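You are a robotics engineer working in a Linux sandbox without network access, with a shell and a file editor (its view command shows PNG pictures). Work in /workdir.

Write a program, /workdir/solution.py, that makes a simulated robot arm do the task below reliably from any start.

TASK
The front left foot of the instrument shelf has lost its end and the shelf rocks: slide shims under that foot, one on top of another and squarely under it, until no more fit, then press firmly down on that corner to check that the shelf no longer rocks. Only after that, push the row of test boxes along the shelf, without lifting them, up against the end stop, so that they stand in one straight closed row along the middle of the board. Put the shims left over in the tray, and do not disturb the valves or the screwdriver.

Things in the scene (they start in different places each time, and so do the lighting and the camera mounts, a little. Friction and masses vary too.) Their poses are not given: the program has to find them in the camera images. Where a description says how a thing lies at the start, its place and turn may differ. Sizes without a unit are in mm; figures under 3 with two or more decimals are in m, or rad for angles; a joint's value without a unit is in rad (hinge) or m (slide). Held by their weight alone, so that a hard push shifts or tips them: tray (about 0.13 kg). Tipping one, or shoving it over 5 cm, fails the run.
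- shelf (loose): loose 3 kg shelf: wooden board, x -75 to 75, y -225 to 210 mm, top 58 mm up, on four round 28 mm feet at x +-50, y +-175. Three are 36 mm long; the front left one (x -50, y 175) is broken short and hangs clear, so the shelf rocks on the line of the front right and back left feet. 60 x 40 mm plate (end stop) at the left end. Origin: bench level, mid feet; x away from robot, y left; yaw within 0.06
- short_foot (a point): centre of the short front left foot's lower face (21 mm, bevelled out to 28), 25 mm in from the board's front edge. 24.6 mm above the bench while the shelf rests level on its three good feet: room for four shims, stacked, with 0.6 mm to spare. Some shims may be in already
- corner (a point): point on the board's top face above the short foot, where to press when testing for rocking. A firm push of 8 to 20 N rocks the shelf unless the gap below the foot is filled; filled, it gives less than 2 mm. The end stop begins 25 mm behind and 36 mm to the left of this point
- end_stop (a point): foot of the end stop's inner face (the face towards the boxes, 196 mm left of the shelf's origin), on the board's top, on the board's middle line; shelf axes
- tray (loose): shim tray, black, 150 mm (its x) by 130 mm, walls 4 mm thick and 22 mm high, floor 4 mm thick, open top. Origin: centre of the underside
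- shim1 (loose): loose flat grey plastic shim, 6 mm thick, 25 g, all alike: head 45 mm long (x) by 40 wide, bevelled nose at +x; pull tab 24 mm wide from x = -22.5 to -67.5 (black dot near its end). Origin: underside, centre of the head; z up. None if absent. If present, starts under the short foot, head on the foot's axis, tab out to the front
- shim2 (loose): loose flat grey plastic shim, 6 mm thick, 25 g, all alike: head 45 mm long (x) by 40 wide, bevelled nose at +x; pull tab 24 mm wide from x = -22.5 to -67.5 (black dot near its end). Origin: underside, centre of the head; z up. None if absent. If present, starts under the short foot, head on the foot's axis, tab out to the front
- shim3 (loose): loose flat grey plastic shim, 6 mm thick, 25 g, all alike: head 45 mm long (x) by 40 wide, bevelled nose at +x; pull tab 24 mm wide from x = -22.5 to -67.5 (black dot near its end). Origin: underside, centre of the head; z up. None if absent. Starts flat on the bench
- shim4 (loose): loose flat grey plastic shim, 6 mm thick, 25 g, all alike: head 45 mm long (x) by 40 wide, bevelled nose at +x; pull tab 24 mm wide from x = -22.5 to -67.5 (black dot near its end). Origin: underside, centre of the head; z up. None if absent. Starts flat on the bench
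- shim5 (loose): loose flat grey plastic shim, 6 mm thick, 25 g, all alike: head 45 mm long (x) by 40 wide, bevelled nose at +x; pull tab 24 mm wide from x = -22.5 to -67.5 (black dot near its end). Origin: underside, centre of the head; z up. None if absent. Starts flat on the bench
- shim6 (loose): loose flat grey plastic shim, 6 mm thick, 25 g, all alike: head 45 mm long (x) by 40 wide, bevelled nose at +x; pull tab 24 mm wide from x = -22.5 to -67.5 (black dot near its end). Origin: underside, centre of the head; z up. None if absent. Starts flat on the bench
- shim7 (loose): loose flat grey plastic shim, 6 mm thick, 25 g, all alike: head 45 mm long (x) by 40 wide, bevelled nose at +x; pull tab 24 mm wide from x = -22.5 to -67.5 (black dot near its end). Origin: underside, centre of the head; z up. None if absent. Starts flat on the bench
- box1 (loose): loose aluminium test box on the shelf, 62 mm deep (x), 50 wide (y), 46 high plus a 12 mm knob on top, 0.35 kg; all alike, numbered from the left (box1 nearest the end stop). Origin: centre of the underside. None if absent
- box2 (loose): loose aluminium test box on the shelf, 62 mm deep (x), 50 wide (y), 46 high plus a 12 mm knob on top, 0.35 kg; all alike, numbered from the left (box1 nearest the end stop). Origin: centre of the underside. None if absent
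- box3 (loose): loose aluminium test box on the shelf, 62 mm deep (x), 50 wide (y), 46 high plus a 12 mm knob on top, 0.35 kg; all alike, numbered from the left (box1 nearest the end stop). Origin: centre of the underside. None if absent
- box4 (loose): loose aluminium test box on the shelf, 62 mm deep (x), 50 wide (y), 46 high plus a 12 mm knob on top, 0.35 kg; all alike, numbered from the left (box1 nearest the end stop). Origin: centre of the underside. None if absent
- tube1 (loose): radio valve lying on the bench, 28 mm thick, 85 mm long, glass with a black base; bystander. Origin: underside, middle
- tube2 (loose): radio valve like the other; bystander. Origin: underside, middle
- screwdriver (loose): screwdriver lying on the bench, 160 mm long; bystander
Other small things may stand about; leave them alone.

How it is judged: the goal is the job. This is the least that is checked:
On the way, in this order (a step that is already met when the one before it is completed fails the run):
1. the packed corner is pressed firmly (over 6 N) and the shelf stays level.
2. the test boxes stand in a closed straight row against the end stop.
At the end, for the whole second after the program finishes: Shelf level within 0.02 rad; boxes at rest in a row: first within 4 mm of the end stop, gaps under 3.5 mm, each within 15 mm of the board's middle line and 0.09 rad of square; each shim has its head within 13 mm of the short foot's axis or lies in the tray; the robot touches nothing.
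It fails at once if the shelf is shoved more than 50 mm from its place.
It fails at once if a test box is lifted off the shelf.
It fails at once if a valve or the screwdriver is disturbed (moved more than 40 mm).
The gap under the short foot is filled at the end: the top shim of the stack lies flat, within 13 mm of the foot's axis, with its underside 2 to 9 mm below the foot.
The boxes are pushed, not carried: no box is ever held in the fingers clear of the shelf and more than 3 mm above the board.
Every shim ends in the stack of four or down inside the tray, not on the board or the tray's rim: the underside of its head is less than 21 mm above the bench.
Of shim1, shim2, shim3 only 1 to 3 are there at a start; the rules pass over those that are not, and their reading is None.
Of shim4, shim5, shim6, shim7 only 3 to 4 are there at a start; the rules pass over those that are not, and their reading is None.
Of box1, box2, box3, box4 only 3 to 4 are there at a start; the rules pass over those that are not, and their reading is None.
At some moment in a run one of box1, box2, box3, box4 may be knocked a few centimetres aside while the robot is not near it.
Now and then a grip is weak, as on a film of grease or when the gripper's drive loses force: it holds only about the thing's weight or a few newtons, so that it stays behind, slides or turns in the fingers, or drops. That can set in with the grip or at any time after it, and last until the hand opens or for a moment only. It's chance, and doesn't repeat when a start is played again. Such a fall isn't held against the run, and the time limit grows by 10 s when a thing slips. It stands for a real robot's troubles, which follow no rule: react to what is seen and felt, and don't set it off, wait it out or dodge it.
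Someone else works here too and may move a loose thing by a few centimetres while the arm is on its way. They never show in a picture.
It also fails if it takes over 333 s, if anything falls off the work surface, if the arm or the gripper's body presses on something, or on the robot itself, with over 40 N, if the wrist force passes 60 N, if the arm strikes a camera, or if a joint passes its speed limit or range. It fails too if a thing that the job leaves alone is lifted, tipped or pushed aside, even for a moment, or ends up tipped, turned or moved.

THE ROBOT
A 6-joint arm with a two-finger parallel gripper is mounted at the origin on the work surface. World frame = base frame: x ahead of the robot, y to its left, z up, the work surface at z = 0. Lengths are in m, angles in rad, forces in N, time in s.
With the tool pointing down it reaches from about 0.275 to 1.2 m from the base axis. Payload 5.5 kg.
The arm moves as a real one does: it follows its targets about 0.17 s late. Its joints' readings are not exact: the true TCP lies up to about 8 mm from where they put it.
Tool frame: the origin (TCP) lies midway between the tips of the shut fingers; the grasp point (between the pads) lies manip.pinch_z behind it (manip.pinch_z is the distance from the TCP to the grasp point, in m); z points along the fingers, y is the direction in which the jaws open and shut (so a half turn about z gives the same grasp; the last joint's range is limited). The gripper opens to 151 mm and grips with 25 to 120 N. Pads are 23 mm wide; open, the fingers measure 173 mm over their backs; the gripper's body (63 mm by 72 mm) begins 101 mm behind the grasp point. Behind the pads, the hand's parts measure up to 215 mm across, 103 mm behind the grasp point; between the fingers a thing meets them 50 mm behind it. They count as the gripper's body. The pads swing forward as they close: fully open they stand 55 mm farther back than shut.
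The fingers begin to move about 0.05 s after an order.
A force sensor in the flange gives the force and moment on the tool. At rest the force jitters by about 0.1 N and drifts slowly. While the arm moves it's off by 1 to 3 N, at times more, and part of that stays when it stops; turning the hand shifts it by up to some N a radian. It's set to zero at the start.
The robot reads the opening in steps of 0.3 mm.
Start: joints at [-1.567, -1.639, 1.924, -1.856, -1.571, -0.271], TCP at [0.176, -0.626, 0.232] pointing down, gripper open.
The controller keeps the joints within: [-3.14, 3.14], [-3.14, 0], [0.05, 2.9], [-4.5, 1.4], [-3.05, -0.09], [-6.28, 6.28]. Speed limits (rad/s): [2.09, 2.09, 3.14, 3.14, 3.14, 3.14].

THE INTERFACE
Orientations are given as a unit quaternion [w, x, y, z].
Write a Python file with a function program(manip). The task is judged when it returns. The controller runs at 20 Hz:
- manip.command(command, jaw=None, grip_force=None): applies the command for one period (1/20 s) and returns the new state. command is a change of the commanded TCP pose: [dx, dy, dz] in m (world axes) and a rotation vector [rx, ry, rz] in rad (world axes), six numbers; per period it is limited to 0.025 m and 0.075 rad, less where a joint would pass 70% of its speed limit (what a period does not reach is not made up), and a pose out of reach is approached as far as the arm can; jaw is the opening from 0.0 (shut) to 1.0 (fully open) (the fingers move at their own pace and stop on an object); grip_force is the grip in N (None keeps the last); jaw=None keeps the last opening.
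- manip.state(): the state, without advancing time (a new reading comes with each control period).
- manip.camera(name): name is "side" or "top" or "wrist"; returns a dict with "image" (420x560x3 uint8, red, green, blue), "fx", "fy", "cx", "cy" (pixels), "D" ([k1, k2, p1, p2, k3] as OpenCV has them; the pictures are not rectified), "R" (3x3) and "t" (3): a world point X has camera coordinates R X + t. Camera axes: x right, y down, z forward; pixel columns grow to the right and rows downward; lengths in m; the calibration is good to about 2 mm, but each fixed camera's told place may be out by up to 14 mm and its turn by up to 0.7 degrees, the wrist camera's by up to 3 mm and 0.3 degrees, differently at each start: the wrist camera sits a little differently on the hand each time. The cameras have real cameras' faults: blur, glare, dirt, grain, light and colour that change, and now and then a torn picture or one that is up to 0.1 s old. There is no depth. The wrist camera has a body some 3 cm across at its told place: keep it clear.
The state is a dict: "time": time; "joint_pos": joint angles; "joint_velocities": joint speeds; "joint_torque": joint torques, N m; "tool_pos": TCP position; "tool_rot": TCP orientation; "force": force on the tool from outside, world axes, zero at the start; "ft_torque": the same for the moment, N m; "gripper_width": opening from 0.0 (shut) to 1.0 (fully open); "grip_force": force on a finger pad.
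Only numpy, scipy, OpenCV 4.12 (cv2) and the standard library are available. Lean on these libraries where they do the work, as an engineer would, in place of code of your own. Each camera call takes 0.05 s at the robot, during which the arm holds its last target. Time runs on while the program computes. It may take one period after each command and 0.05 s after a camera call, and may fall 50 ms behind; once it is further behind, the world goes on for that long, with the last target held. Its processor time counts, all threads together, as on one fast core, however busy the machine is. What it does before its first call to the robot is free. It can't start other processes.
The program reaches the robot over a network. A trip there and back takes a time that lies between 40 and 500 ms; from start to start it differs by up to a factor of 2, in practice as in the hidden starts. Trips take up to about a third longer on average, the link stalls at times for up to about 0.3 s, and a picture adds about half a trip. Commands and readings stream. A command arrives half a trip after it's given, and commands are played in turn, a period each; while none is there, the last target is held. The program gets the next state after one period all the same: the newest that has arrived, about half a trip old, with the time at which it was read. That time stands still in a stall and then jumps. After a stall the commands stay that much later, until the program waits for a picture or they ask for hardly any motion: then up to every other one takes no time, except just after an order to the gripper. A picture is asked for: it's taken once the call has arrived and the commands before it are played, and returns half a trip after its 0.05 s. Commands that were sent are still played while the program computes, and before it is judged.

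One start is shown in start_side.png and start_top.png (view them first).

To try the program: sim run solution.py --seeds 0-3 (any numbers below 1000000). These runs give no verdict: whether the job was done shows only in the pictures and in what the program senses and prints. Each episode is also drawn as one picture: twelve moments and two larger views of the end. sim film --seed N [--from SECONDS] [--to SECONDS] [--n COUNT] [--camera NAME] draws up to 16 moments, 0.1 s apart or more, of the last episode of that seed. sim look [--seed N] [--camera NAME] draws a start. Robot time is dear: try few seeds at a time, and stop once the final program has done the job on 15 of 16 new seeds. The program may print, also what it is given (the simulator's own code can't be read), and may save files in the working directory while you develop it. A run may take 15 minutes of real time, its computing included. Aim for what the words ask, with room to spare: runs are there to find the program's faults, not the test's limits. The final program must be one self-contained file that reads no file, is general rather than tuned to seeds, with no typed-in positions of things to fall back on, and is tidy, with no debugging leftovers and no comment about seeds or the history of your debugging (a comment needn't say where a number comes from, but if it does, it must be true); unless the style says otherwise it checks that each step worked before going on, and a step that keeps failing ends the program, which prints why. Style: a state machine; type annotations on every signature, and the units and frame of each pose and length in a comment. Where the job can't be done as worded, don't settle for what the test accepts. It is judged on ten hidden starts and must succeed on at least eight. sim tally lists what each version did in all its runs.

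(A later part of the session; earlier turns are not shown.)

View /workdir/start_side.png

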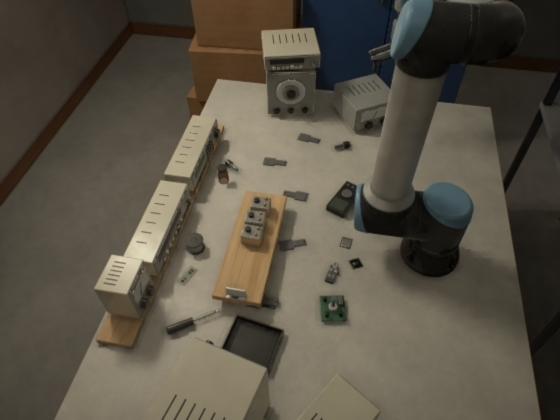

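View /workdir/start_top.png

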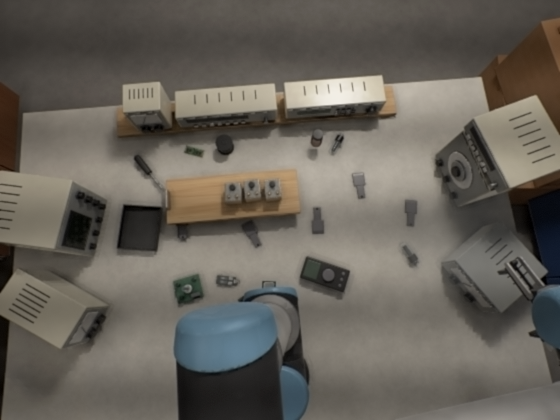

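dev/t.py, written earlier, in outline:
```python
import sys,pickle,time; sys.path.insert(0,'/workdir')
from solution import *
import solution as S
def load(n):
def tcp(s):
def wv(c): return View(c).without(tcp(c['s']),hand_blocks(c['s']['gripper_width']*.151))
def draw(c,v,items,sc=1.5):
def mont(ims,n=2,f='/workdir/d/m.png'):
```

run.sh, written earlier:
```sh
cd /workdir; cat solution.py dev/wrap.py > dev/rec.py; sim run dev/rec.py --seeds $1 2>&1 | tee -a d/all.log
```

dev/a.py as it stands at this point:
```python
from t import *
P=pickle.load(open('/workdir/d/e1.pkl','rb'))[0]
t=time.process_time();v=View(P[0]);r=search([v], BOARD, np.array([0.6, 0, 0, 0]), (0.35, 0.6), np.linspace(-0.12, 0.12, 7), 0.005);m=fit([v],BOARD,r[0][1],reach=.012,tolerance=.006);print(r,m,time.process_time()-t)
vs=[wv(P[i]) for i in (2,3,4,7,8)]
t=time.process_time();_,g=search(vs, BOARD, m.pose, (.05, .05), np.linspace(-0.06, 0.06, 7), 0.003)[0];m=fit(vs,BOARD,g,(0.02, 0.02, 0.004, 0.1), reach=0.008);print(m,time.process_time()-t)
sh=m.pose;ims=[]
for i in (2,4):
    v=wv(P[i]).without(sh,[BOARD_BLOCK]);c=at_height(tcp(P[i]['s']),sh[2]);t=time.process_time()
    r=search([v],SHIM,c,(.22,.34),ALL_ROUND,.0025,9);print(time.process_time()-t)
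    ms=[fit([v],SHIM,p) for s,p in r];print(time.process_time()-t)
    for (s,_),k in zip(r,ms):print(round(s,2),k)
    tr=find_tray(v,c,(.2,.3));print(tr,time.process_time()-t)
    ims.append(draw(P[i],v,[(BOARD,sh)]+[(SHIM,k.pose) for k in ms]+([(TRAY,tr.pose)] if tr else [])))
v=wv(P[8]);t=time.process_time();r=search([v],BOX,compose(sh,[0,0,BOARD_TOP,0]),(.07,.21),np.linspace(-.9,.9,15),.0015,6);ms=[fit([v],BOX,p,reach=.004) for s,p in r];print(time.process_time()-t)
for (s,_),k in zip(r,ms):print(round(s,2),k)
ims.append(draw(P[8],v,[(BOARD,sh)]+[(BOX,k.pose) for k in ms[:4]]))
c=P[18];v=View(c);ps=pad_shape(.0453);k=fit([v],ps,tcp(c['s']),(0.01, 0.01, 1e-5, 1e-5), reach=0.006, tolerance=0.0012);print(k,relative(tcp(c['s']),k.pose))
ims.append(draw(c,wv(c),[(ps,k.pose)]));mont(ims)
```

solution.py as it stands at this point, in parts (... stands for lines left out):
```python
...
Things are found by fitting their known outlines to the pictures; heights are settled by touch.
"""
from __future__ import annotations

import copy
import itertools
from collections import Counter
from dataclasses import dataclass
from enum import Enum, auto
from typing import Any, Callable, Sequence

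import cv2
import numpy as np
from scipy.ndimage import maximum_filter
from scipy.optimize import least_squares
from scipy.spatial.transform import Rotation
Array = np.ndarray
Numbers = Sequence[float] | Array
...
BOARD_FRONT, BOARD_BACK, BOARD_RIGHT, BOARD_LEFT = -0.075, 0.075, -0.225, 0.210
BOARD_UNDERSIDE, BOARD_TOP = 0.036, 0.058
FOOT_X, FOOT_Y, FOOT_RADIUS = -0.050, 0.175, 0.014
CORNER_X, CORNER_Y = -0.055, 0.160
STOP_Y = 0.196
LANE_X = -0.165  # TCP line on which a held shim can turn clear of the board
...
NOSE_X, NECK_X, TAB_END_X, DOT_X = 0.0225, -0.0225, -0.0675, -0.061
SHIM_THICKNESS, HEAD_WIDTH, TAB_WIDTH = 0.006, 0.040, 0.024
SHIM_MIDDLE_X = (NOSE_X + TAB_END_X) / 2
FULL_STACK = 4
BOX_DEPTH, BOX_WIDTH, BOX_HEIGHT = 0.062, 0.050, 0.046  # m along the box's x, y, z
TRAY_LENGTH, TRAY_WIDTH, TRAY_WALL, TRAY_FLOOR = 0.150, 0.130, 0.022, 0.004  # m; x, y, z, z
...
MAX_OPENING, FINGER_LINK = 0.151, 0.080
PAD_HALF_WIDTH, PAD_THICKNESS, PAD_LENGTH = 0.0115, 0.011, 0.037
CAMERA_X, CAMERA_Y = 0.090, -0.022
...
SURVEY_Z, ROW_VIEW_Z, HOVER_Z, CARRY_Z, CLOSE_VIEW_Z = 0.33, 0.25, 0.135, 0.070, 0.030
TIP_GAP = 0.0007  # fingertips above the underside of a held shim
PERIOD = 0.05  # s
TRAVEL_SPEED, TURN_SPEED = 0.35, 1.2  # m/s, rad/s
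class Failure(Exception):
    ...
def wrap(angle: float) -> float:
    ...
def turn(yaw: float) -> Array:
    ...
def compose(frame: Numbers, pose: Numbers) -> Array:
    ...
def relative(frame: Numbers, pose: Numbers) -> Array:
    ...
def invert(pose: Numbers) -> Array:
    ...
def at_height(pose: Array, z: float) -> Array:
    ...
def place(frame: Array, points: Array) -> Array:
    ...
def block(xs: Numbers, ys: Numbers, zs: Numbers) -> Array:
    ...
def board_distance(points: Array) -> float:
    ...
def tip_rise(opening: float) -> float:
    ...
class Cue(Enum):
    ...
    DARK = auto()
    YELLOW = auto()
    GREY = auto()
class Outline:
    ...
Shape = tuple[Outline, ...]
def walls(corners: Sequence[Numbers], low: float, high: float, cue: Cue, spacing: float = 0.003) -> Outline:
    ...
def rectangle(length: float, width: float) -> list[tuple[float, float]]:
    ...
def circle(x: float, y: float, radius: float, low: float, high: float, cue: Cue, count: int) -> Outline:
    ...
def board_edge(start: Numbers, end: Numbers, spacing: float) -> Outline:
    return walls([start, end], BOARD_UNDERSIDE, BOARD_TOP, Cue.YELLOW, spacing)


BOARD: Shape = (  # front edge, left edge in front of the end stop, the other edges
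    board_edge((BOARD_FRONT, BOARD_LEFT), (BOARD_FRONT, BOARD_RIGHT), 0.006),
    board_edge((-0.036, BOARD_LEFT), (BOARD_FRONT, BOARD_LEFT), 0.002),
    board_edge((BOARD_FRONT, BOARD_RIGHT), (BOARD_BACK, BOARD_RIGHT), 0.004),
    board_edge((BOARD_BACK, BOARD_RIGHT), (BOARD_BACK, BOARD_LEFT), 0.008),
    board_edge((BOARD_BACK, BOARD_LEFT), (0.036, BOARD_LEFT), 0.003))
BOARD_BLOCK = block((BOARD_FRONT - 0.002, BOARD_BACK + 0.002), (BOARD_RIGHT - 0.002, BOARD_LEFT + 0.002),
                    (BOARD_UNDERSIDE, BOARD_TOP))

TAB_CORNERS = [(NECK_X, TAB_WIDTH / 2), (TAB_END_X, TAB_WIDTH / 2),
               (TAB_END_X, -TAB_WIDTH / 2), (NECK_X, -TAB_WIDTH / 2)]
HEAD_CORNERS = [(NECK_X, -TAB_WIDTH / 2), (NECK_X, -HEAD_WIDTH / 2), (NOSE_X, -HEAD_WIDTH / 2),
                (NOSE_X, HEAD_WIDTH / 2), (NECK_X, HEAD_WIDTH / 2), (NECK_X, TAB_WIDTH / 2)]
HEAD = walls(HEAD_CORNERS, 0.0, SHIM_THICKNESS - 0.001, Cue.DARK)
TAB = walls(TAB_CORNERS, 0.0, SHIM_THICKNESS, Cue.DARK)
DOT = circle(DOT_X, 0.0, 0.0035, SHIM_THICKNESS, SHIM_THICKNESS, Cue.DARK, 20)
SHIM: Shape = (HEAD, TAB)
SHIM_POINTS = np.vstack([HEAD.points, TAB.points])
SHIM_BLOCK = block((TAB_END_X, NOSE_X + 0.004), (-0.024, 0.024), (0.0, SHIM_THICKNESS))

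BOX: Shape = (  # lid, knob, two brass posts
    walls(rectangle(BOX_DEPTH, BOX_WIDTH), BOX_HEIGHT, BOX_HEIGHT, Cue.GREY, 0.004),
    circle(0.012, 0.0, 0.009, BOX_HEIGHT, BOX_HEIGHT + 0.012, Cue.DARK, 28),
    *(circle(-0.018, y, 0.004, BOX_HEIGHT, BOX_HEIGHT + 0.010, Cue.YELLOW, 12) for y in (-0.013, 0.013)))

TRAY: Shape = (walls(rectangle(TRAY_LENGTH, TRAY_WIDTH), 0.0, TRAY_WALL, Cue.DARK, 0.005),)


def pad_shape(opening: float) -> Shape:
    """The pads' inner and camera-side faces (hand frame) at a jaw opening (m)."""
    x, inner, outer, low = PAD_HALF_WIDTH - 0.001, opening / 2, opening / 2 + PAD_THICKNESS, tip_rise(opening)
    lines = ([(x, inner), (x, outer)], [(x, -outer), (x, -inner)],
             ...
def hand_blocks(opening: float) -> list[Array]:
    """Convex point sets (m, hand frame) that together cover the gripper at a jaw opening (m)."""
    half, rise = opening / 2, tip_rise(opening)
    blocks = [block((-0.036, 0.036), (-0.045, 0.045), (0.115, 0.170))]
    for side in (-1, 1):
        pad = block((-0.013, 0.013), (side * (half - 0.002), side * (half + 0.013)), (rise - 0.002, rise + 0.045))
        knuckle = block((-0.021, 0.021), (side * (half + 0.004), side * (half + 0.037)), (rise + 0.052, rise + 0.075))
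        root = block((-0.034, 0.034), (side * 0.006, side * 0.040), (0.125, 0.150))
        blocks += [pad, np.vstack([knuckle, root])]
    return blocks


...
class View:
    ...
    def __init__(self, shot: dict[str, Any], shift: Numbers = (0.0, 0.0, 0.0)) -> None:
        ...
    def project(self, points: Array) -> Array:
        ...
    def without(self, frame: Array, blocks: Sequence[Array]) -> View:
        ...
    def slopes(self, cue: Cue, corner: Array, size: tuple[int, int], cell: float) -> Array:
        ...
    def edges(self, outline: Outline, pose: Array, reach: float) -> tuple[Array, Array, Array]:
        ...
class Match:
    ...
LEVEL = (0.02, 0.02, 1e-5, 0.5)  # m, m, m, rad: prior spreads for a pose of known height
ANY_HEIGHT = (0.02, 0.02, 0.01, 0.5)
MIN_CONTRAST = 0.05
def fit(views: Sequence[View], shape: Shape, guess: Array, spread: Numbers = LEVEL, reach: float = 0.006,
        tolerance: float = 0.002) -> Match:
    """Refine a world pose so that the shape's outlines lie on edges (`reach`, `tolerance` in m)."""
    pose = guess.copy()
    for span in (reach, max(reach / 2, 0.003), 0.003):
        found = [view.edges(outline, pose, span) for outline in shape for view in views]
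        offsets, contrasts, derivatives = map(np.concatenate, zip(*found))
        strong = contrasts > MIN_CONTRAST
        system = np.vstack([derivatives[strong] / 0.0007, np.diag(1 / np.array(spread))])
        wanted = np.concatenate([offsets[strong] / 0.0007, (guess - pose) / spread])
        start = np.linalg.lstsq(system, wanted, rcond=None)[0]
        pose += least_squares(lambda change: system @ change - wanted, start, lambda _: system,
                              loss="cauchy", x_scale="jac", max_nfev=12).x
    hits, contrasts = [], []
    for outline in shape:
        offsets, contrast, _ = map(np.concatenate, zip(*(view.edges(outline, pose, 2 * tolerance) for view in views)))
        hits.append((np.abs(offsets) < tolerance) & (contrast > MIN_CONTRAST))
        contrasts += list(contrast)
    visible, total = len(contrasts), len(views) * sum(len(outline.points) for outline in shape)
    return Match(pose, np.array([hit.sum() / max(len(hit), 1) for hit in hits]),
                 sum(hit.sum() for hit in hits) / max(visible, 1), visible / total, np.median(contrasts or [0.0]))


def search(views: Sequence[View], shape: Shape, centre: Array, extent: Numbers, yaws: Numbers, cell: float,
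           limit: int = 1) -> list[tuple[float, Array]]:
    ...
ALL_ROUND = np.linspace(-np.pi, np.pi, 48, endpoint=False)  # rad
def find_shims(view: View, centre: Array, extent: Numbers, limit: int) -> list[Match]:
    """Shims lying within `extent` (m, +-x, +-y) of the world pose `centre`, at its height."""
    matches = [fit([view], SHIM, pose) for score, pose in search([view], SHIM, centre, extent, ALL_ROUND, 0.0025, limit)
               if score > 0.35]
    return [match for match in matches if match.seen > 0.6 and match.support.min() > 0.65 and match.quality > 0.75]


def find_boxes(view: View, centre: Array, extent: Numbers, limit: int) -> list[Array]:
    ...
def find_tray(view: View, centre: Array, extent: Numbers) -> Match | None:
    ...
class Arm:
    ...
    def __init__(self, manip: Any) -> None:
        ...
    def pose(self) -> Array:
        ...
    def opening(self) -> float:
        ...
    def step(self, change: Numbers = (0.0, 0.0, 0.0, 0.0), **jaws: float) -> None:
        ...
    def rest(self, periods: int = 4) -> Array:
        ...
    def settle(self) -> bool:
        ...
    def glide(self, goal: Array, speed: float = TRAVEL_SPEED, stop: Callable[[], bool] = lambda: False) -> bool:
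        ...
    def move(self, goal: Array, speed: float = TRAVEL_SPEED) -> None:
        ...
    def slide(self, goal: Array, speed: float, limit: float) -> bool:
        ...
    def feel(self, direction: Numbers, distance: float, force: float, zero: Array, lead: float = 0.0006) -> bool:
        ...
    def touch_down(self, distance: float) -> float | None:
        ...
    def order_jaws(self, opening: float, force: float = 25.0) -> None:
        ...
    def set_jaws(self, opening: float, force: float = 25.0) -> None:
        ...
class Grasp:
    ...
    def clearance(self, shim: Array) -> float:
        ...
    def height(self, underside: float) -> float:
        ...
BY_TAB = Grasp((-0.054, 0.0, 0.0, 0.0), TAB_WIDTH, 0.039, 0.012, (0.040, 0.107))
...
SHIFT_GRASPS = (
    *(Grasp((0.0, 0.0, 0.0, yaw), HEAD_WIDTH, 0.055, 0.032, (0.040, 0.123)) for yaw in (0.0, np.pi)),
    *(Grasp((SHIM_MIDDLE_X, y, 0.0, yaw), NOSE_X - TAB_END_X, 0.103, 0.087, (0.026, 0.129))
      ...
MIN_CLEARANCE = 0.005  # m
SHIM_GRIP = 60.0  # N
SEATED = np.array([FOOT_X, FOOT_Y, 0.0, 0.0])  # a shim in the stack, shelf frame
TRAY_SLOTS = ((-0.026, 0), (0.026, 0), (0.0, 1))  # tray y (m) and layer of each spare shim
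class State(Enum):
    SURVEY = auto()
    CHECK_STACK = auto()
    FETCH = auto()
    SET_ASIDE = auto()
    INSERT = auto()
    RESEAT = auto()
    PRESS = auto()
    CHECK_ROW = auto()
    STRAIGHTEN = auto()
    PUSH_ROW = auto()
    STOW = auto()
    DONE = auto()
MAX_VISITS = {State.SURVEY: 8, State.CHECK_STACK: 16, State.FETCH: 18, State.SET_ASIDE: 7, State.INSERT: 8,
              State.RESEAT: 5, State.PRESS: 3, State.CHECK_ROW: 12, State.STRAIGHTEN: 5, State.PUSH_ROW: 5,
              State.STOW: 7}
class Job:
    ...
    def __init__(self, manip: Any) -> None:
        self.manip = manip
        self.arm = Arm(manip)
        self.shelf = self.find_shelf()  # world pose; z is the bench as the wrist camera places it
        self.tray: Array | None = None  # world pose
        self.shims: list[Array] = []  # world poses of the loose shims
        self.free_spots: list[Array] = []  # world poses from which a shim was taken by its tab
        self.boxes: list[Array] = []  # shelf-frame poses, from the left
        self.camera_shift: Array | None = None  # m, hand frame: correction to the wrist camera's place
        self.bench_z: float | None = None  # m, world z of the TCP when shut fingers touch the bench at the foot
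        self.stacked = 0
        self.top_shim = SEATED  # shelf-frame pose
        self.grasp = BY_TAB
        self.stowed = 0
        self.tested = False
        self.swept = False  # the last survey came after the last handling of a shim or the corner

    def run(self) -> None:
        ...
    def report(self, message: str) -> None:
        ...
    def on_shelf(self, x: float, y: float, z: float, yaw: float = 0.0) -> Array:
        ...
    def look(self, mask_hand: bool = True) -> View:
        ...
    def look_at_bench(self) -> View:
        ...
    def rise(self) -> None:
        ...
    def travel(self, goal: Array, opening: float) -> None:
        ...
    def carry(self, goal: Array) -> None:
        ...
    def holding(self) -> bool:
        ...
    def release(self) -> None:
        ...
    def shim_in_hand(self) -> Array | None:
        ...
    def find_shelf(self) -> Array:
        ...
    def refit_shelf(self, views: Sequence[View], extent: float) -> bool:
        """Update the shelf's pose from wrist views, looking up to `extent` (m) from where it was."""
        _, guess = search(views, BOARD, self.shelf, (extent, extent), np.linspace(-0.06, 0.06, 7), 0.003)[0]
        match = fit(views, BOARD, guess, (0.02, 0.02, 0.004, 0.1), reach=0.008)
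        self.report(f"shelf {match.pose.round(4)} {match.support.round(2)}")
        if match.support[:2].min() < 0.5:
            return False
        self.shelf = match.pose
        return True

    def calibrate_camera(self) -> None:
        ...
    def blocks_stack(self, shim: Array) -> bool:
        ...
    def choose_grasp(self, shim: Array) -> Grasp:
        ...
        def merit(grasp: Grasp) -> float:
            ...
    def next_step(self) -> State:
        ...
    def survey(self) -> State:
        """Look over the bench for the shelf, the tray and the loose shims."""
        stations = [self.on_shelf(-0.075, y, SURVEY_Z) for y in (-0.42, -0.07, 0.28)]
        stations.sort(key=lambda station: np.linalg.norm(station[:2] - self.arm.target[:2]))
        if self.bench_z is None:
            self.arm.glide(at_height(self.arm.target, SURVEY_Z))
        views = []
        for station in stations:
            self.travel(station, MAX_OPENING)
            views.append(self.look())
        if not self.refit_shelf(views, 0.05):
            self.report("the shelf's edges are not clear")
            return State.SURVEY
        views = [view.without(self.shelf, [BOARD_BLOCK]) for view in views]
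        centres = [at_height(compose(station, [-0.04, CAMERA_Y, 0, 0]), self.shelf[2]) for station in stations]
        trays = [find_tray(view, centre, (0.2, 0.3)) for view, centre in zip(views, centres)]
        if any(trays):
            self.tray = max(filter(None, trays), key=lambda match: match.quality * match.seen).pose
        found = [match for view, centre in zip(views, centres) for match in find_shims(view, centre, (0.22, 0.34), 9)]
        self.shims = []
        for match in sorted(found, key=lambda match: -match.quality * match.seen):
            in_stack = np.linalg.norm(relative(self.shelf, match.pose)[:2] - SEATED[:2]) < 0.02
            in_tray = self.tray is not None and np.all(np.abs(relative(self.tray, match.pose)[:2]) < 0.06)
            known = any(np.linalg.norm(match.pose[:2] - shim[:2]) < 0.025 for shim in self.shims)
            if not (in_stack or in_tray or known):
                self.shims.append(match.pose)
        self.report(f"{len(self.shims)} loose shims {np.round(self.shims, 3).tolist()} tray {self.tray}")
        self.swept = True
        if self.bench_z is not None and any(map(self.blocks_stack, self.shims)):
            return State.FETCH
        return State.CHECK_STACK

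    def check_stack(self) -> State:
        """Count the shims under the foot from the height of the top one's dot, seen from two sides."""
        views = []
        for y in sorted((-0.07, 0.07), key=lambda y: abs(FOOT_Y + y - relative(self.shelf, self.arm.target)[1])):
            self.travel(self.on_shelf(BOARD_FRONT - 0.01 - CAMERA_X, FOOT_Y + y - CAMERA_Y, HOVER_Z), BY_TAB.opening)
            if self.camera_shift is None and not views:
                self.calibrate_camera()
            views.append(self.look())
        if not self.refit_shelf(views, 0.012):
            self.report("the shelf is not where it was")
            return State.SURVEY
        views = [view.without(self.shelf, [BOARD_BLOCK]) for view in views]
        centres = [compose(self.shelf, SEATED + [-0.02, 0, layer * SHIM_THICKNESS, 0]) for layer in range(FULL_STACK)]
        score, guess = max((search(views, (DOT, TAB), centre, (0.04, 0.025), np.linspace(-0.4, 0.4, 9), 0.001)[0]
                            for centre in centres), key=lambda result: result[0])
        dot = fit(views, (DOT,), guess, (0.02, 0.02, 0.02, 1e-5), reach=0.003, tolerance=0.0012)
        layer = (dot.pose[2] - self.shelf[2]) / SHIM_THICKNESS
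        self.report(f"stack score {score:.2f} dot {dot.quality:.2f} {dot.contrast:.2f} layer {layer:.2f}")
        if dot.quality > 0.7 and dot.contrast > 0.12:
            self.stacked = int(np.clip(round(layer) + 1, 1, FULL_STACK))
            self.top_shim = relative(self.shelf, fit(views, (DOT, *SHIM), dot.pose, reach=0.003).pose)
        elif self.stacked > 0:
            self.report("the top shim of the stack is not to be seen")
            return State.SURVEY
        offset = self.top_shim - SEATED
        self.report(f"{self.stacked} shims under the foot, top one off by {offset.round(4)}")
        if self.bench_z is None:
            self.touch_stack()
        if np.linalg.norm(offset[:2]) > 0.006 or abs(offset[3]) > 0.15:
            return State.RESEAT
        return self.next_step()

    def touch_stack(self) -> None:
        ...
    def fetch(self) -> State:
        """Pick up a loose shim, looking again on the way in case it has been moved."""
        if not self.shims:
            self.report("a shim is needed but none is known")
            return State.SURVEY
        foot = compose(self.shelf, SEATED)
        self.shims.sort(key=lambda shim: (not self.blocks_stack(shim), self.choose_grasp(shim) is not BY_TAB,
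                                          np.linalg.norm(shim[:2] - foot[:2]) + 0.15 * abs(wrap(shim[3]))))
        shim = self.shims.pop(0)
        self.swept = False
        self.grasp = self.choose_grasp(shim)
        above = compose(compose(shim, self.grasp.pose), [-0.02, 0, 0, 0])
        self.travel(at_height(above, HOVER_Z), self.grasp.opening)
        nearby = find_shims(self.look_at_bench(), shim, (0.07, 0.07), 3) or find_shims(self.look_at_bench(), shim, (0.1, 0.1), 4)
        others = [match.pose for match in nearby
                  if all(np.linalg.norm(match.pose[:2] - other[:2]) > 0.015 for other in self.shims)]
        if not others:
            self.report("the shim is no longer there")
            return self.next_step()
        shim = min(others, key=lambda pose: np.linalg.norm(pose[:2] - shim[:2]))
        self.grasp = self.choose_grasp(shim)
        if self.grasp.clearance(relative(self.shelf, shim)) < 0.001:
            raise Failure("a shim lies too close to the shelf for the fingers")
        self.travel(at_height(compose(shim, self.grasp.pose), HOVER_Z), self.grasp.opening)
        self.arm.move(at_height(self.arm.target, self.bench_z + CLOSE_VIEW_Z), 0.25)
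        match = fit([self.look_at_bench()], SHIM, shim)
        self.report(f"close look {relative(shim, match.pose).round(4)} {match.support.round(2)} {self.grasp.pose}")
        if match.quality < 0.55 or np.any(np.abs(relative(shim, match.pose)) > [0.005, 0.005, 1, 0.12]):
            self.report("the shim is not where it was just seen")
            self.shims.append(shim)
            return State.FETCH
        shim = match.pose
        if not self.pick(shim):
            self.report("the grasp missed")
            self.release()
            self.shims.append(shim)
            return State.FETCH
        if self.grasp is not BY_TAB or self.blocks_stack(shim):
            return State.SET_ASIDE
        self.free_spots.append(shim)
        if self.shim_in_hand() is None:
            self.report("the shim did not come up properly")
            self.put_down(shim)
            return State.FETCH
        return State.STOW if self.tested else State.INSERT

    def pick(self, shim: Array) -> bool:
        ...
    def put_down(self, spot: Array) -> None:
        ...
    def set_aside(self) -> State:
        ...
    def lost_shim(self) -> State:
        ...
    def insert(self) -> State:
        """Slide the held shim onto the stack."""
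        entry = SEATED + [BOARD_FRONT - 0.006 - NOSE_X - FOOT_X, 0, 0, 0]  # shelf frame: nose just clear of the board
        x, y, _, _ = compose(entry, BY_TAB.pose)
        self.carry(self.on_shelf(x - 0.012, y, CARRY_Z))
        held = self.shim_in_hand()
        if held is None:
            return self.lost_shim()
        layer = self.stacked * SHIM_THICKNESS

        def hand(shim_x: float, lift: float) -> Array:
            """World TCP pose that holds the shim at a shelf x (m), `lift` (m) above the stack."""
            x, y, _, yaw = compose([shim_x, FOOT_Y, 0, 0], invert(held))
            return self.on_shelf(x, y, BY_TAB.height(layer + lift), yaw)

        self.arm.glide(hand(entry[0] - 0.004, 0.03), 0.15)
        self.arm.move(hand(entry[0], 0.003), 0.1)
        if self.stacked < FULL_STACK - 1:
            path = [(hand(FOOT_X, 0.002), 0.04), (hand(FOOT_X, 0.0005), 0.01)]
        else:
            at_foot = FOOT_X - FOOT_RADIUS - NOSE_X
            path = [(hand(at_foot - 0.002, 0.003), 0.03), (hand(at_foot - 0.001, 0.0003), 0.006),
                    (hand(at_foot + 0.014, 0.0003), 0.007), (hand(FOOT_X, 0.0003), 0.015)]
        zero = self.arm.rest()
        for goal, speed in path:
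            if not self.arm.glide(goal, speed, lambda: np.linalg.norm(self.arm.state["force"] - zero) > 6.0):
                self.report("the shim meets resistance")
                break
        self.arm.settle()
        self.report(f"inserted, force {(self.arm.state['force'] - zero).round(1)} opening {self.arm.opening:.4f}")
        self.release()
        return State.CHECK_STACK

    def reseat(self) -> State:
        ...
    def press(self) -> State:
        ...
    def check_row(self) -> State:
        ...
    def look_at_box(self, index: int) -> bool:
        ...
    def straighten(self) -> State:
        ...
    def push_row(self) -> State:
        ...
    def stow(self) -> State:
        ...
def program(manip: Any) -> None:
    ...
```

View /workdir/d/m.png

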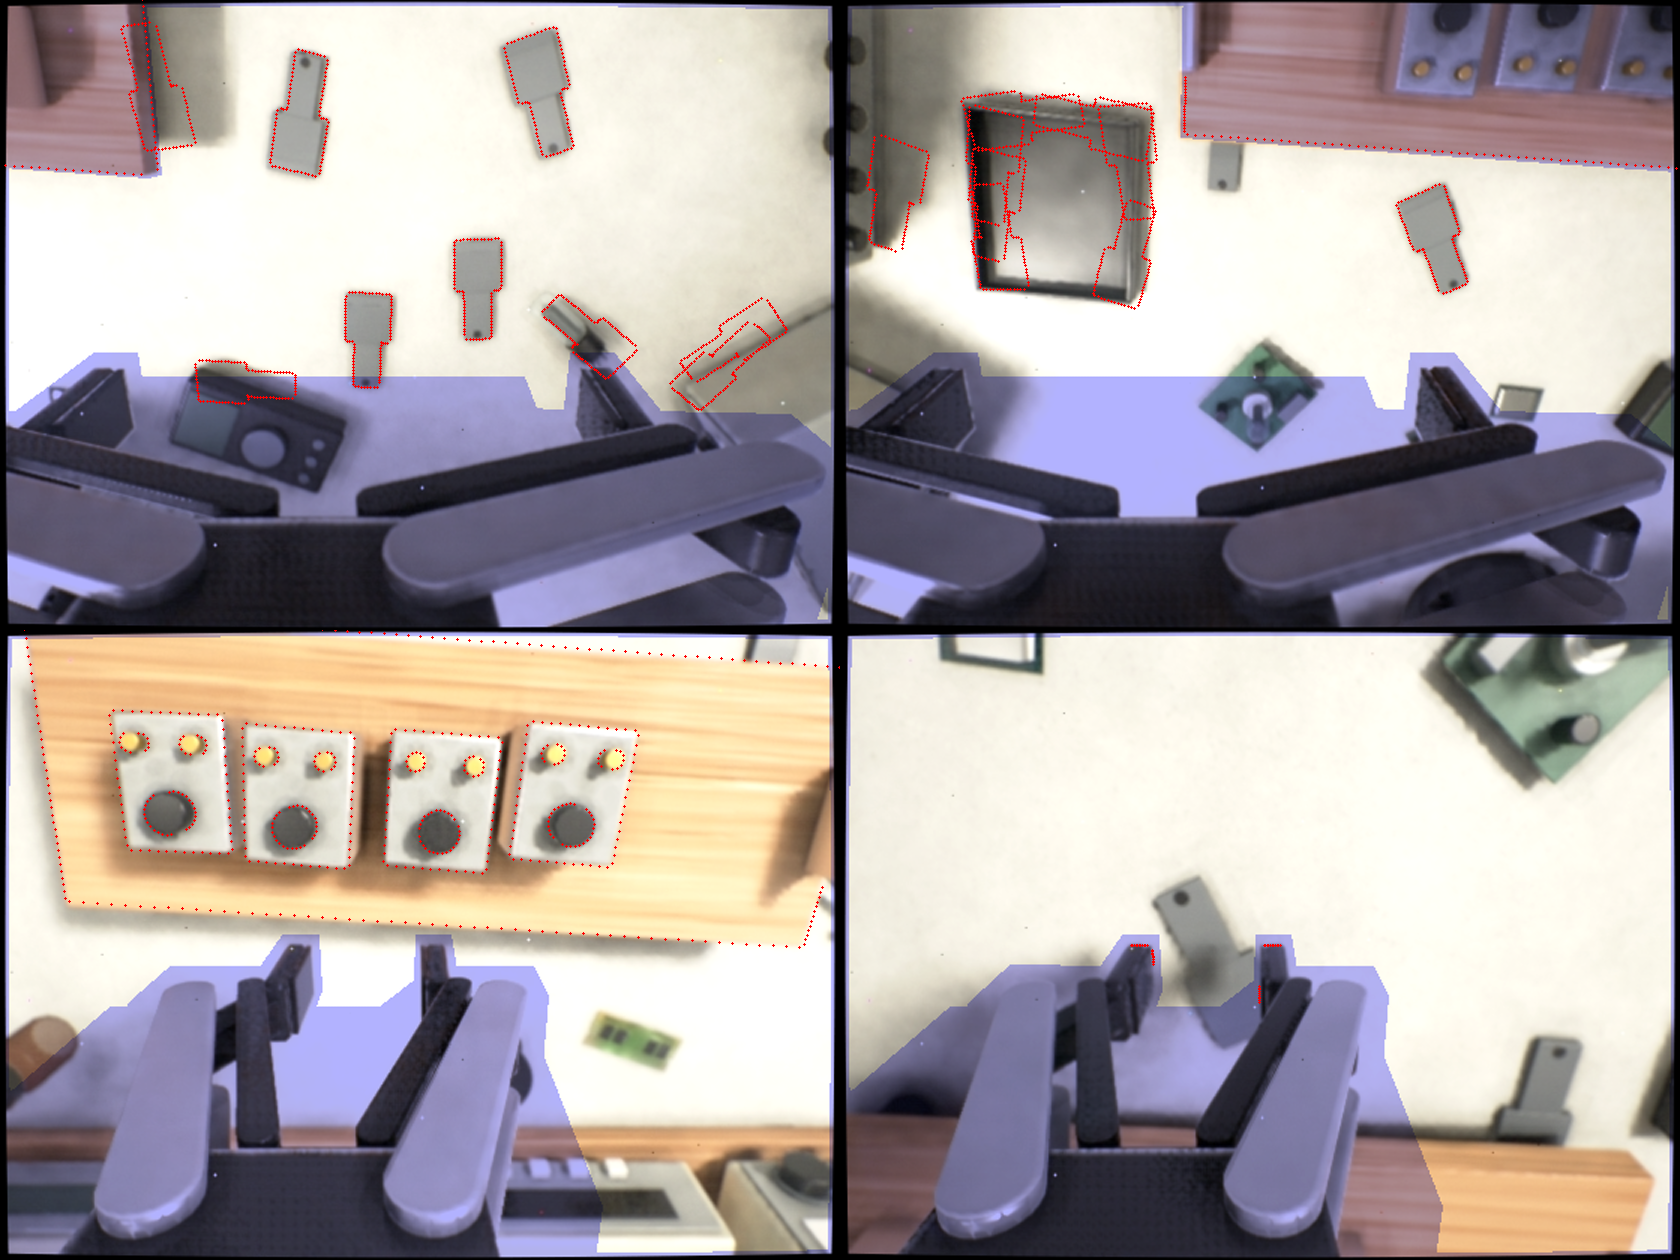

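```bash
cd /workdir/dev; cat > a.py <<'E'
from t import *
P=pickle.load(open('/workdir/d/e1.pkl','rb'))[0]
sh=np.array([ 0.5868,  0.0965,  0.0054, -0.0649]);ims=[]
for i in (2,3,4,5,6,7,8,9):
    v=wv(P[i]);m=fit([v],BOARD,sh,(0.02, 0.02, 0.01, 0.1), reach=0.008);print(i,m.pose,m.support,[round(float(np.median(v.edges(o,m.pose,.004)[0]))*1e3,1) for o in BOARD])
for i,p in ((2,[0.4148, -0.3728,  0.0054,  0.0332]),(4,[0.4559, 0.1156, 0.0054, 0.4319]),(21,[0.4559, 0.1156, 0.0054, 0.4319])):
    v=wv(P[i]);m=fit([v],SHIM,np.array(p));print(m)
    for o in SHIM: print((v.edges(o,m.pose,.004)[0]*1e3).round(1))
    q=v.project(m.pose[None,:3])[0]*5;im=draw(P[i],v,[(SHIM,m.pose)],5);x,y=q.astype(int);ims.append(im[y-200:y+400,x-300:x+300])
v=wv(P[4]);r=search([v],TRAY,np.array([.45,.28,.005,0]),(.2,.3),ALL_ROUND[12:36],.004,3);print(r);m=fit([v],TRAY,r[0][1],reach=.012,tolerance=.003);print(m,(v.edges(TRAY[0],m.pose,.006)[0]*1e3).round(1))
ims.append(draw(P[4],v,[(TRAY,m.pose)],3)[100:700,100:700])
mont(ims)
E
python3 a.py 2>&1 | grep -v -i warn
```

View /workdir/d/m.png

```text
  return _methods._mean(a, axis=axis, dtype=dtype,
  ret = ret.dtype.type(ret / rcount)
2 [ 0.5862  0.0965  0.0054 -0.0646] [1. 0. 1. 0. 0.] [0.0, nan, 0.0, nan, nan]
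3 [ 0.5856  0.0981  0.0053 -0.0559] [1. 0. 1. 0. 0.] [0.0, nan, 0.0, nan, nan]
4 [ 0.5858  0.1009  0.0056 -0.055 ] [1. 1. 0. 0. 0.] [0.0, 0.0, nan, nan, nan]
5 [ 0.5858  0.1008  0.0056 -0.0553] [1. 1. 0. 0. 0.] [0.0, 0.0, nan, nan, nan]
6 [ 0.5904  0.0974  0.0015 -0.0567] [1. 1. 0. 1. 0.] [0.0, 0.0, nan, 0.0, nan]
7 [ 0.5894  0.0954  0.004  -0.0545] [1. 1. 1. 1. 1.] [0.0, 0.0, 0.0, -0.7, 0.4]
8 [ 0.5894  0.095   0.0035 -0.0568] [0.9756 0.     1.     0.8889 0.8462] [0.0, nan, 0.0, 0.1, 0.0]
9 [ 0.5895  0.0964  0.0057 -0.0526] [1. 0. 0. 0. 0.] [0.0, nan, nan, nan, nan]
Match(pose=array([ 0.4148, -0.3728,  0.0054,  0.0321]), support=array([0.7143, 0.6053]), quality=np.float64(0.6666666666666666), seen=1.0, contrast=np.float32(0.22548532))
[ 3.9  0.9  0.  -0.4  1.7  2.2  2.6  2.2  2.2  2.2  2.2  2.2  2.2  2.2  2.2  2.2  1.7  1.7  0.   0.4  0.9  1.3  1.7  1.3  0.9  1.3  0.9  0.   0.   0.  -0.9  0.4  0.9  1.3  0.9  0.   0.   0.   0.
  0.   0.   0.   0.4  0.4  0.4  0.4  1.7  2.2  3.1]
[ 3.6  3.1  1.3  0.4  0.4  0.4  0.4  0.4  0.4  0.4  0.   0.4  0.   0.  -0.4  0.4  0.9  0.  -0.4 -0.4  0.   0.4  0.   0.   1.3  2.2  2.7  2.7  2.7  2.7  2.7  2.7  2.7  2.7  2.7  2.7  2.7  2.7]
Match(pose=array([0.4558, 0.1156, 0.0054, 0.433 ]), support=array([0.7143, 0.6316]), quality=np.float64(0.6781609195402298), seen=1.0, contrast=np.float32(0.2686658))
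[ 3.6  3.1  0.9  1.3  2.2  2.2  2.7  2.2  2.7  2.7  2.7  2.7  3.1  2.2  2.2  2.2  1.8  1.3  0.   0.4  0.4  0.4  0.4  0.4  0.4  0.   0.4  0.   0.   0.   0.  -0.4  0.   0.   0.4  0.4  0.4  0.4  0.4
  0.4  0.4  0.4  0.4  0.4  0.4  0.   1.3  1.3  1.8]
[ 3.7  1.4  0.5  0.5  0.5  0.9  0.5  0.5  0.5  0.5  0.5  0.5  0.5  0.5  0.   0.   0.5  0.5 -0.9 -0.9  0.   0.   0.   0.9  1.8  2.8  2.3  2.3  2.3  2.8  2.3  2.3  2.8  2.3  2.3  2.8  2.8  3.2]
Match(pose=array([0.4564, 0.1114, 0.0054, 0.4382]), support=array([0.7143, 0.7586]), quality=np.float64(0.7307692307692307), seen=0.896551724137931, contrast=np.float32(0.18264675))
[ 2.7  2.2  1.  -0.5  1.2  2.   2.2  2.7  3.7  3.2  2.5  2.7  3.4  3.4  2.5  2.7  3.   2.7 -0.2  0.2  0.5  0.2  0.2  0.2  0.5  0.   0.2  0.2  0.5  0.2 -0.2  0.   0.   0.2  0.2  0.   0.2  0.   0.2
  0.2  0.   0.2  0.2  0.2  0.2  0.   1.   1.2  1.5]
[ 0.   0.   0.   0.3  0.   0.8  0.3  0.3  0.   0.   0.   0.3  0.   0.  -0.3  0.8  0.8  0.5 -0.3 -0.5  3.6  3.3  3.1  3.1  3.3  1.8 -0.5  3.8  3.8]
[(0.803466796875, array([ 0.466 ,  0.424 ,  0.005 , -0.1309])), (0.38355180621147156, array([ 0.49  ,  0.524 ,  0.005 , -0.3927])), (0.3647162616252899, array([ 0.57  ,  0.068 ,  0.005 , -1.5708]))]
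Match(pose=array([ 0.4689,  0.4211,  0.005 , -0.1046]), support=array([0.5804]), quality=np.float64(0.5803571428571429), seen=1.0, contrast=np.float32(0.47744083)) [-5.8  2.7  0.   0.   0.4  0.   0.   0.  -0.4  0.   0.   0.4 -0.4  0.   0.   0.4  0.   0.   0.   0.   0.   0.   0.   0.   0.   0.   0.  -0.4 -0.4  0.   0.4  0.   0.4  0.4  0.4  0.4  0.   0.4  0.4
  0.   0.4  0.   0.   0.4  0.   0.4  0.   0.4  0.4  0.4  0.4  0.4  0.9  0.4  1.8  0.  -0.9  4.4  4.9  5.3  4.9  4.9  4.9  5.3  5.3  5.3  5.3  5.3  4.9  4.9  4.4  5.3  4.9  4.9  4.9  5.3  4.9  4.9
  4.9  4.9  4.4  4.4  4.   3.5  3.5  4.4 -0.4  5.8  0.9  5.8  5.3  4.9  4.4  4.9  4.4  4.   3.1  0.9  0.   0.   1.3  0.4  5.8  5.3  5.8  5.8  4.9  5.3  4.   4.4  2.7  2.2]
```

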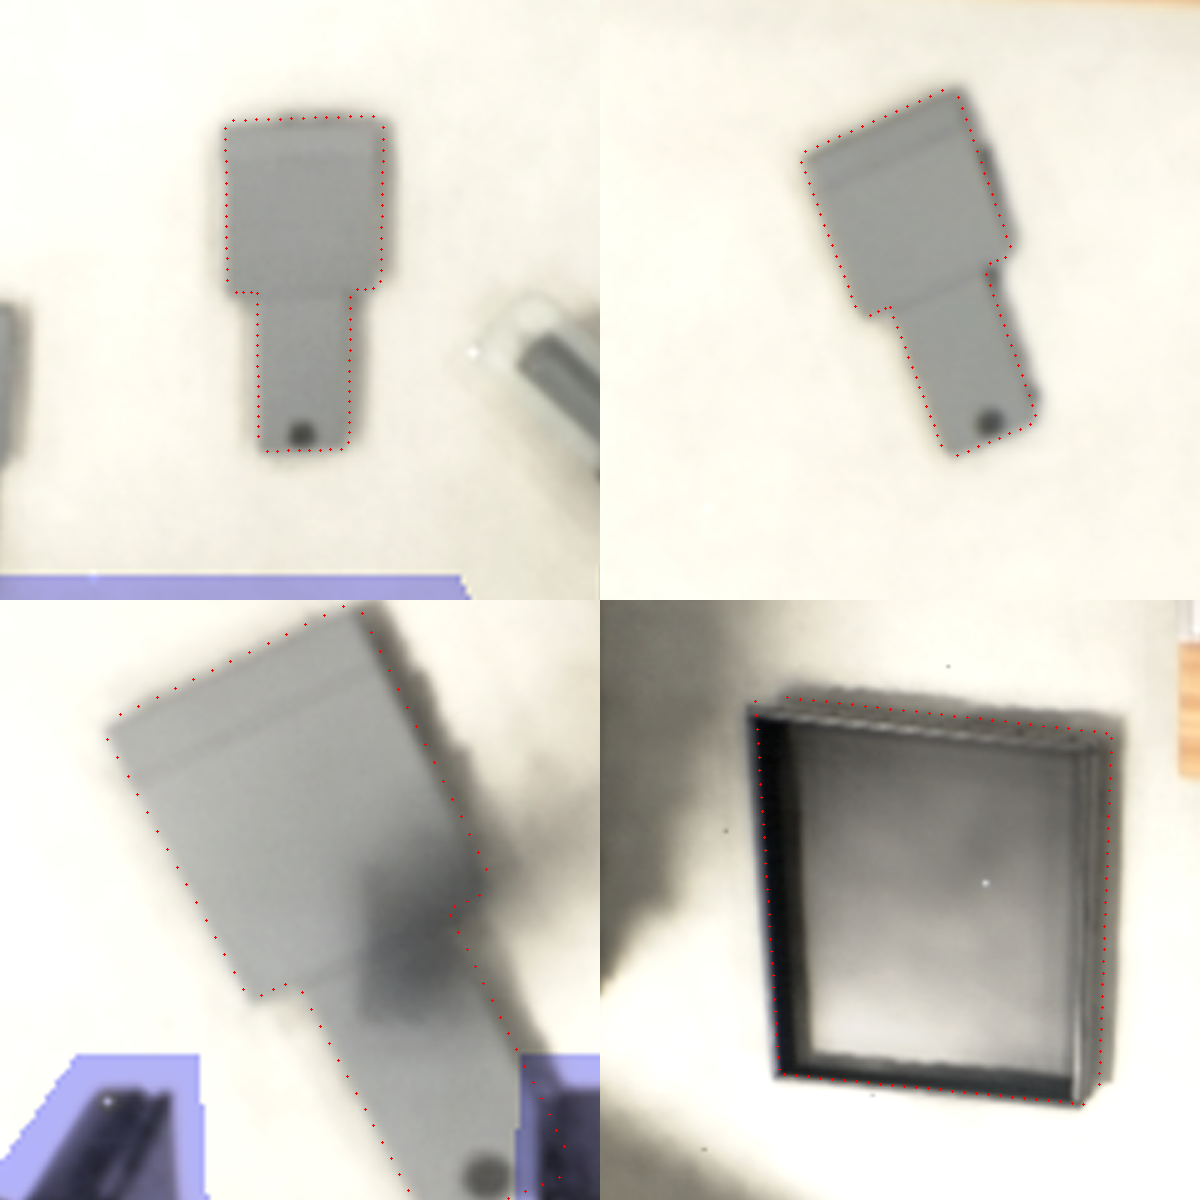

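```bash
cd /workdir; cat > dev/ed.py <<'E'
def ed(*pairs,f='/workdir/solution.py'):
    s=open(f).read()
    for a,b in zip(pairs[::2],pairs[1::2]):
        assert s.count(a)==1,(s.count(a),a)
        s=s.replace(a,b)
    open(f,'w').write(s)
E
cd dev; python3 - <<'E'
from ed import ed
ed('''    cue: Cue


Shape''','''    cue: Cue
    fringe: float = 0.0  # m by which its shadow may widen it


Shape''',
'from dataclasses import dataclass','from dataclasses import dataclass, replace',
'HEAD = walls(HEAD_CORNERS, 0.0, SHIM_THICKNESS - 0.001, Cue.DARK)','HEAD = replace(walls(HEAD_CORNERS, 0.0, SHIM_THICKNESS - 0.001, Cue.DARK), fringe=0.003)',
'TAB = walls(TAB_CORNERS, 0.0, SHIM_THICKNESS, Cue.DARK)','TAB = replace(walls(TAB_CORNERS, 0.0, SHIM_THICKNESS, Cue.DARK), fringe=0.003)',
'SHIM: Shape = (HEAD, TAB)','SHIM: Shape = (HEAD, TAB, DOT)',
'TRAY: Shape = (walls(rectangle(TRAY_LENGTH, TRAY_WIDTH), 0.0, TRAY_WALL, Cue.DARK, 0.005),)','TRAY: Shape = (replace(walls(rectangle(TRAY_LENGTH, TRAY_WIDTH), 0.0, TRAY_WALL, Cue.DARK, 0.005), fringe=0.006),)',
'block((-0.036, 0.036), (-0.045, 0.045), (0.115, 0.170))','block((-0.021, 0.021), (-0.045, 0.045), (0.135, 0.170))',
'block((-0.034, 0.034), (side * 0.006, side * 0.040), (0.125, 0.150))','block((-0.021, 0.021), (side * 0.006, side * 0.040), (0.135, 0.155))',
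'(side * (half + 0.004), side * (half + 0.037))','(side * (half + 0.002), side * (half + 0.037))',
'''        offsets, contrast, _ = map(np.concatenate, zip(*(view.edges(outline, pose, 2 * tolerance) for view in views)))
        hits.append((np.abs(offsets) < tolerance) & (contrast > MIN_CONTRAST))''',
'''        found = [view.edges(outline, pose, 2 * tolerance + outline.fringe) for view in views]
        offsets, contrast, _ = map(np.concatenate, zip(*found))
        hits.append((offsets > -tolerance) & (offsets < tolerance + outline.fringe) & (contrast > MIN_CONTRAST))''',
'''    return [match for match in matches if match.seen > 0.6 and match.support.min() > 0.65 and match.quality > 0.75]''',
'''    return [match for match in matches
            if match.seen > 0.55 and match.support[:2].min() > (0.7 if match.support[2] > 0.7 else 0.9)]''',
'fit(views, (DOT, *SHIM), dot.pose','fit(views, SHIM, dot.pose',
'match = fit(views, BOARD, guess, (0.02, 0.02, 0.004, 0.1), reach=0.008)','match = fit(views, BOARD, guess, (0.02, 0.02, 0.004, 0.1), reach=0.008, tolerance=0.004)',
'''        if self.stacked < FULL_STACK - 1:
            path = [(hand(FOOT_X, 0.002), 0.04), (hand(FOOT_X, 0.0005), 0.01)]
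        else:
            at_foot = FOOT_X - FOOT_RADIUS - NOSE_X
            path = [(hand(at_foot - 0.002, 0.003), 0.03), (hand(at_foot - 0.001, 0.0003), 0.006),
                    (hand(at_foot + 0.014, 0.0003), 0.007), (hand(FOOT_X, 0.0003), 0.015)]
''','''        if self.stacked < FULL_STACK - 1:
            path = [(hand(FOOT_X, 0.0025), 0.04), (hand(FOOT_X, 0.001), 0.01)]
        else:
            # The last gap is too tight for any tilt: let the shim lie flat on the stack and grip it as it lies.
            at_foot = FOOT_X - FOOT_RADIUS - NOSE_X
            self.arm.move(hand(at_foot, 0.002), 0.03)
            self.arm.set_jaws(TAB_WIDTH + 0.003)
            self.arm.move(hand(at_foot, 0.0003), 0.01)
            self.arm.set_jaws(BY_TAB.squeeze, SHIM_GRIP)
            self.arm.move(hand(at_foot, 0.0006), 0.01)
            path = [(hand(at_foot + 0.016, 0.0006), 0.008), (hand(FOOT_X, 0.0006), 0.015)]
''',
'''        self.boxes: list[Array] = []''','''        self.mirages: list[Array] = []  # world poses where a close look showed no shim
        self.boxes: list[Array] = []''',
'''            if not (in_stack or in_tray or known):''','''            mirage = any(np.linalg.norm(match.pose[:2] - spot[:2]) < 0.01 for spot in self.mirages)
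            if not (in_stack or in_tray or known or mirage):''',
'''            self.report("the shim is no longer there")
''','''            self.report("there is no shim where one was seen")
            self.mirages.append(shim)
''')
E
bash run.sh 0
```

```text
seed 0: ran (239.73 s, 3.39 s of it while the program computed)
  peaks (forces smoothed over 0.04 s; joint_speed as a share of its limit): {'wrist_N': 23.16, 'joint_speed': 0.47}; upsets: ['box1 knocked at 47.1 s']
  printed:
    REC r_647dc
       7.7 s  shelf [ 0.5867  0.0995  0.0057 -0.0592] [1.   0.78 1.   1.   1.  ]
       7.7 s  5 loose shims [[0.516, -0.222, 0.006, 2.938], [0.369, -0.27, 0.006, -0.065], [0.571, -0.409, 0.006, 0.325], [0.414, -0.372, 0.006, 0.033], [0.455, 0.113, 0.006, 0.438]] tray [ 0.47031044  0.42110991  0.00570423 -0.09340049]
      11.2 s  camera [ 0.0012 -0.0002] [0.  1.  0.9 1. ]
      13.1 s  shelf [ 0.5871  0.0996  0.0054 -0.0551] [1. 1. 0. 0. 0.]
      13.1 s  stack score 0.77 dot 1.00 0.38 layer -0.32
      13.1 s  1 shims under the foot, top one off by [-0.0003  0.0041 -0.0019 -0.0494]
      20.9 s  bench z 0.0038 seen 0.0054
      25.8 s  close look [ 0.0006 -0.0009  0.      0.    ] [0.96 1.   1.  ] (-0.054, 0.0, 0.0, 0.0)
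      32.5 s  bench at shim 0.0000
      33.6 s  gripped 0.0189 62.0
      33.6 s  the grasp missed
      38.3 s  close look [ 0.0003 -0.0009  0.     -0.0016] [0.96 1.   1.  ] (-0.054, 0.0, 0.0, 0.0)
      44.6 s  bench at shim -0.0000
      45.7 s  gripped 0.0189 62.0
      45.7 s  the grasp missed
      50.3 s  close look [ 0.0002 -0.      0.      0.005 ] [0.84 0.95 1.  ] (-0.054, 0.0, 0.0, 0.0)
      57.1 s  bench at shim -0.0000
      58.2 s  gripped 0.0189 61.4
      58.2 s  the grasp missed
      63.0 s  close look [ 0.0003 -0.0005  0.      0.0018] [0.84 0.97 1.  ] (-0.054, 0.0, 0.0, 0.0)
      69.3 s  bench at shim 0.0000
      70.4 s  gripped 0.0189 61.6
      70.4 s  the grasp missed
      75.0 s  close look [ 0.0002 -0.0009  0.     -0.0031] [0.84 0.95 1.  ] (-0.054, 0.0, 0.0, 0.0)
      81.6 s  bench at shim -0.0000
      82.6 s  gripped 0.0189 61.5
      82.6 s  the grasp missed
      87.3 s  close look [ 0.0003 -0.0007  0.      0.0001] [0.86 1.   1.  ] (-0.054, 0.0, 0.0, 0.0)
      93.7 s  bench at shim -0.0000
      94.8 s  gripped 0.0189 61.5
      94.8 s  the grasp missed
      99.4 s  close look [ 0.0002 -0.0008  0.     -0.0016] [0.86 1.   1.  ] (-0.054, 0.0, 0.0, 0.0)
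     105.6 s  bench at shim 0.0000
     106.7 s  gripped 0.0189 61.6
     106.7 s  the grasp missed
     111.3 s  close look [ 0.0002 -0.0006  0.      0.003 ] [0.86 1.   1.  ] (-0.054, 0.0, 0.0, 0.0)
     117.8 s  bench at shim 0.0000
     118.9 s  gripped 0.0189 61.6
     118.9 s  the grasp missed
     123.6 s  close look [ 0.0003 -0.0007  0.     -0.0024] [0.86 1.   1.  ] (-0.054, 0.0, 0.0, 0.0)
     129.8 s  bench at shim 0.0000
     130.9 s  gripped 0.0189 61.5
     130.9 s  the grasp missed
     135.5 s  close look [ 0.0003 -0.0008  0.     -0.0007] [0.86 1.   1.  ] (-0.054, 0.0, 0.0, 0.0)
     141.8 s  bench at shim 0.0000
     142.8 s  gripped 0.0189 61.4
     142.8 s  the grasp missed
     147.4 s  close look [ 0.0003 -0.0007  0.     -0.0001] [0.88 1.   1.  ] (-0.054, 0.0, 0.0, 0.0)
     153.7 s  bench at shim 0.0000
     154.7 s  gripped 0.0189 61.4
     154.7 s  the grasp missed
     159.3 s  close look [ 0.0003 -0.0008  0.      0.0004] [0.88 1.   1.  ] (-0.054, 0.0, 0.0, 0.0)
     165.6 s  bench at shim 0.0000
     166.6 s  gripped 0.0189 61.5
     166.6 s  the grasp missed
     171.2 s  close look [ 0.0003 -0.0006  0.     -0.0007] [0.88 1.   1.  ] (-0.054, 0.0, 0.0, 0.0)
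     177.5 s  bench at shim 0.0000
     178.5 s  gripped 0.0189 61.3
     178.5 s  the grasp missed
     183.1 s  close look [ 0.0003 -0.0004  0.      0.0059] [0.9 1.  1. ] (-0.054, 0.0, 0.0, 0.0)
     189.3 s  bench at shim -0.0000
     190.4 s  gripped 0.0189 61.7
     190.4 s  the grasp missed
     195.0 s  close look [ 0.0003 -0.0009  0.     -0.002 ] [0.9 1.  1. ] (-0.054, 0.0, 0.0, 0.0)
     201.2 s  bench at shim -0.0000
     202.2 s  gripped 0.0189 61.5
     202.2 s  the grasp missed
     206.9 s  close look [ 0.0005 -0.0003  0.      0.0086] [0.88 1.   1.  ] (-0.054, 0.0, 0.0, 0.0)
     213.1 s  bench at shim 0.0000
     214.2 s  gripped 0.0189 62.0
     214.2 s  the grasp missed
     218.8 s  close look [ 0.0005 -0.0008  0.     -0.0003] [0.9 1.  1. ] (-0.054, 0.0, 0.0, 0.0)
     225.0 s  bench at shim 0.0000
     226.1 s  gripped 0.0189 62.0
     226.1 s  the grasp missed
     230.7 s  close look [ 0.0004 -0.0008  0.      0.0015] [0.9 1.  1. ] (-0.054, 0.0, 0.0, 0.0)
     236.9 s  bench at shim 0.0000
     237.9 s  gripped 0.0189 62.0
     237.9 s  the grasp missed
    Stopped: FETCH was tried 18 times without finishing the job
seed 0 drawn, picture: /workdir/pics/film_4_0.png
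1 run
```

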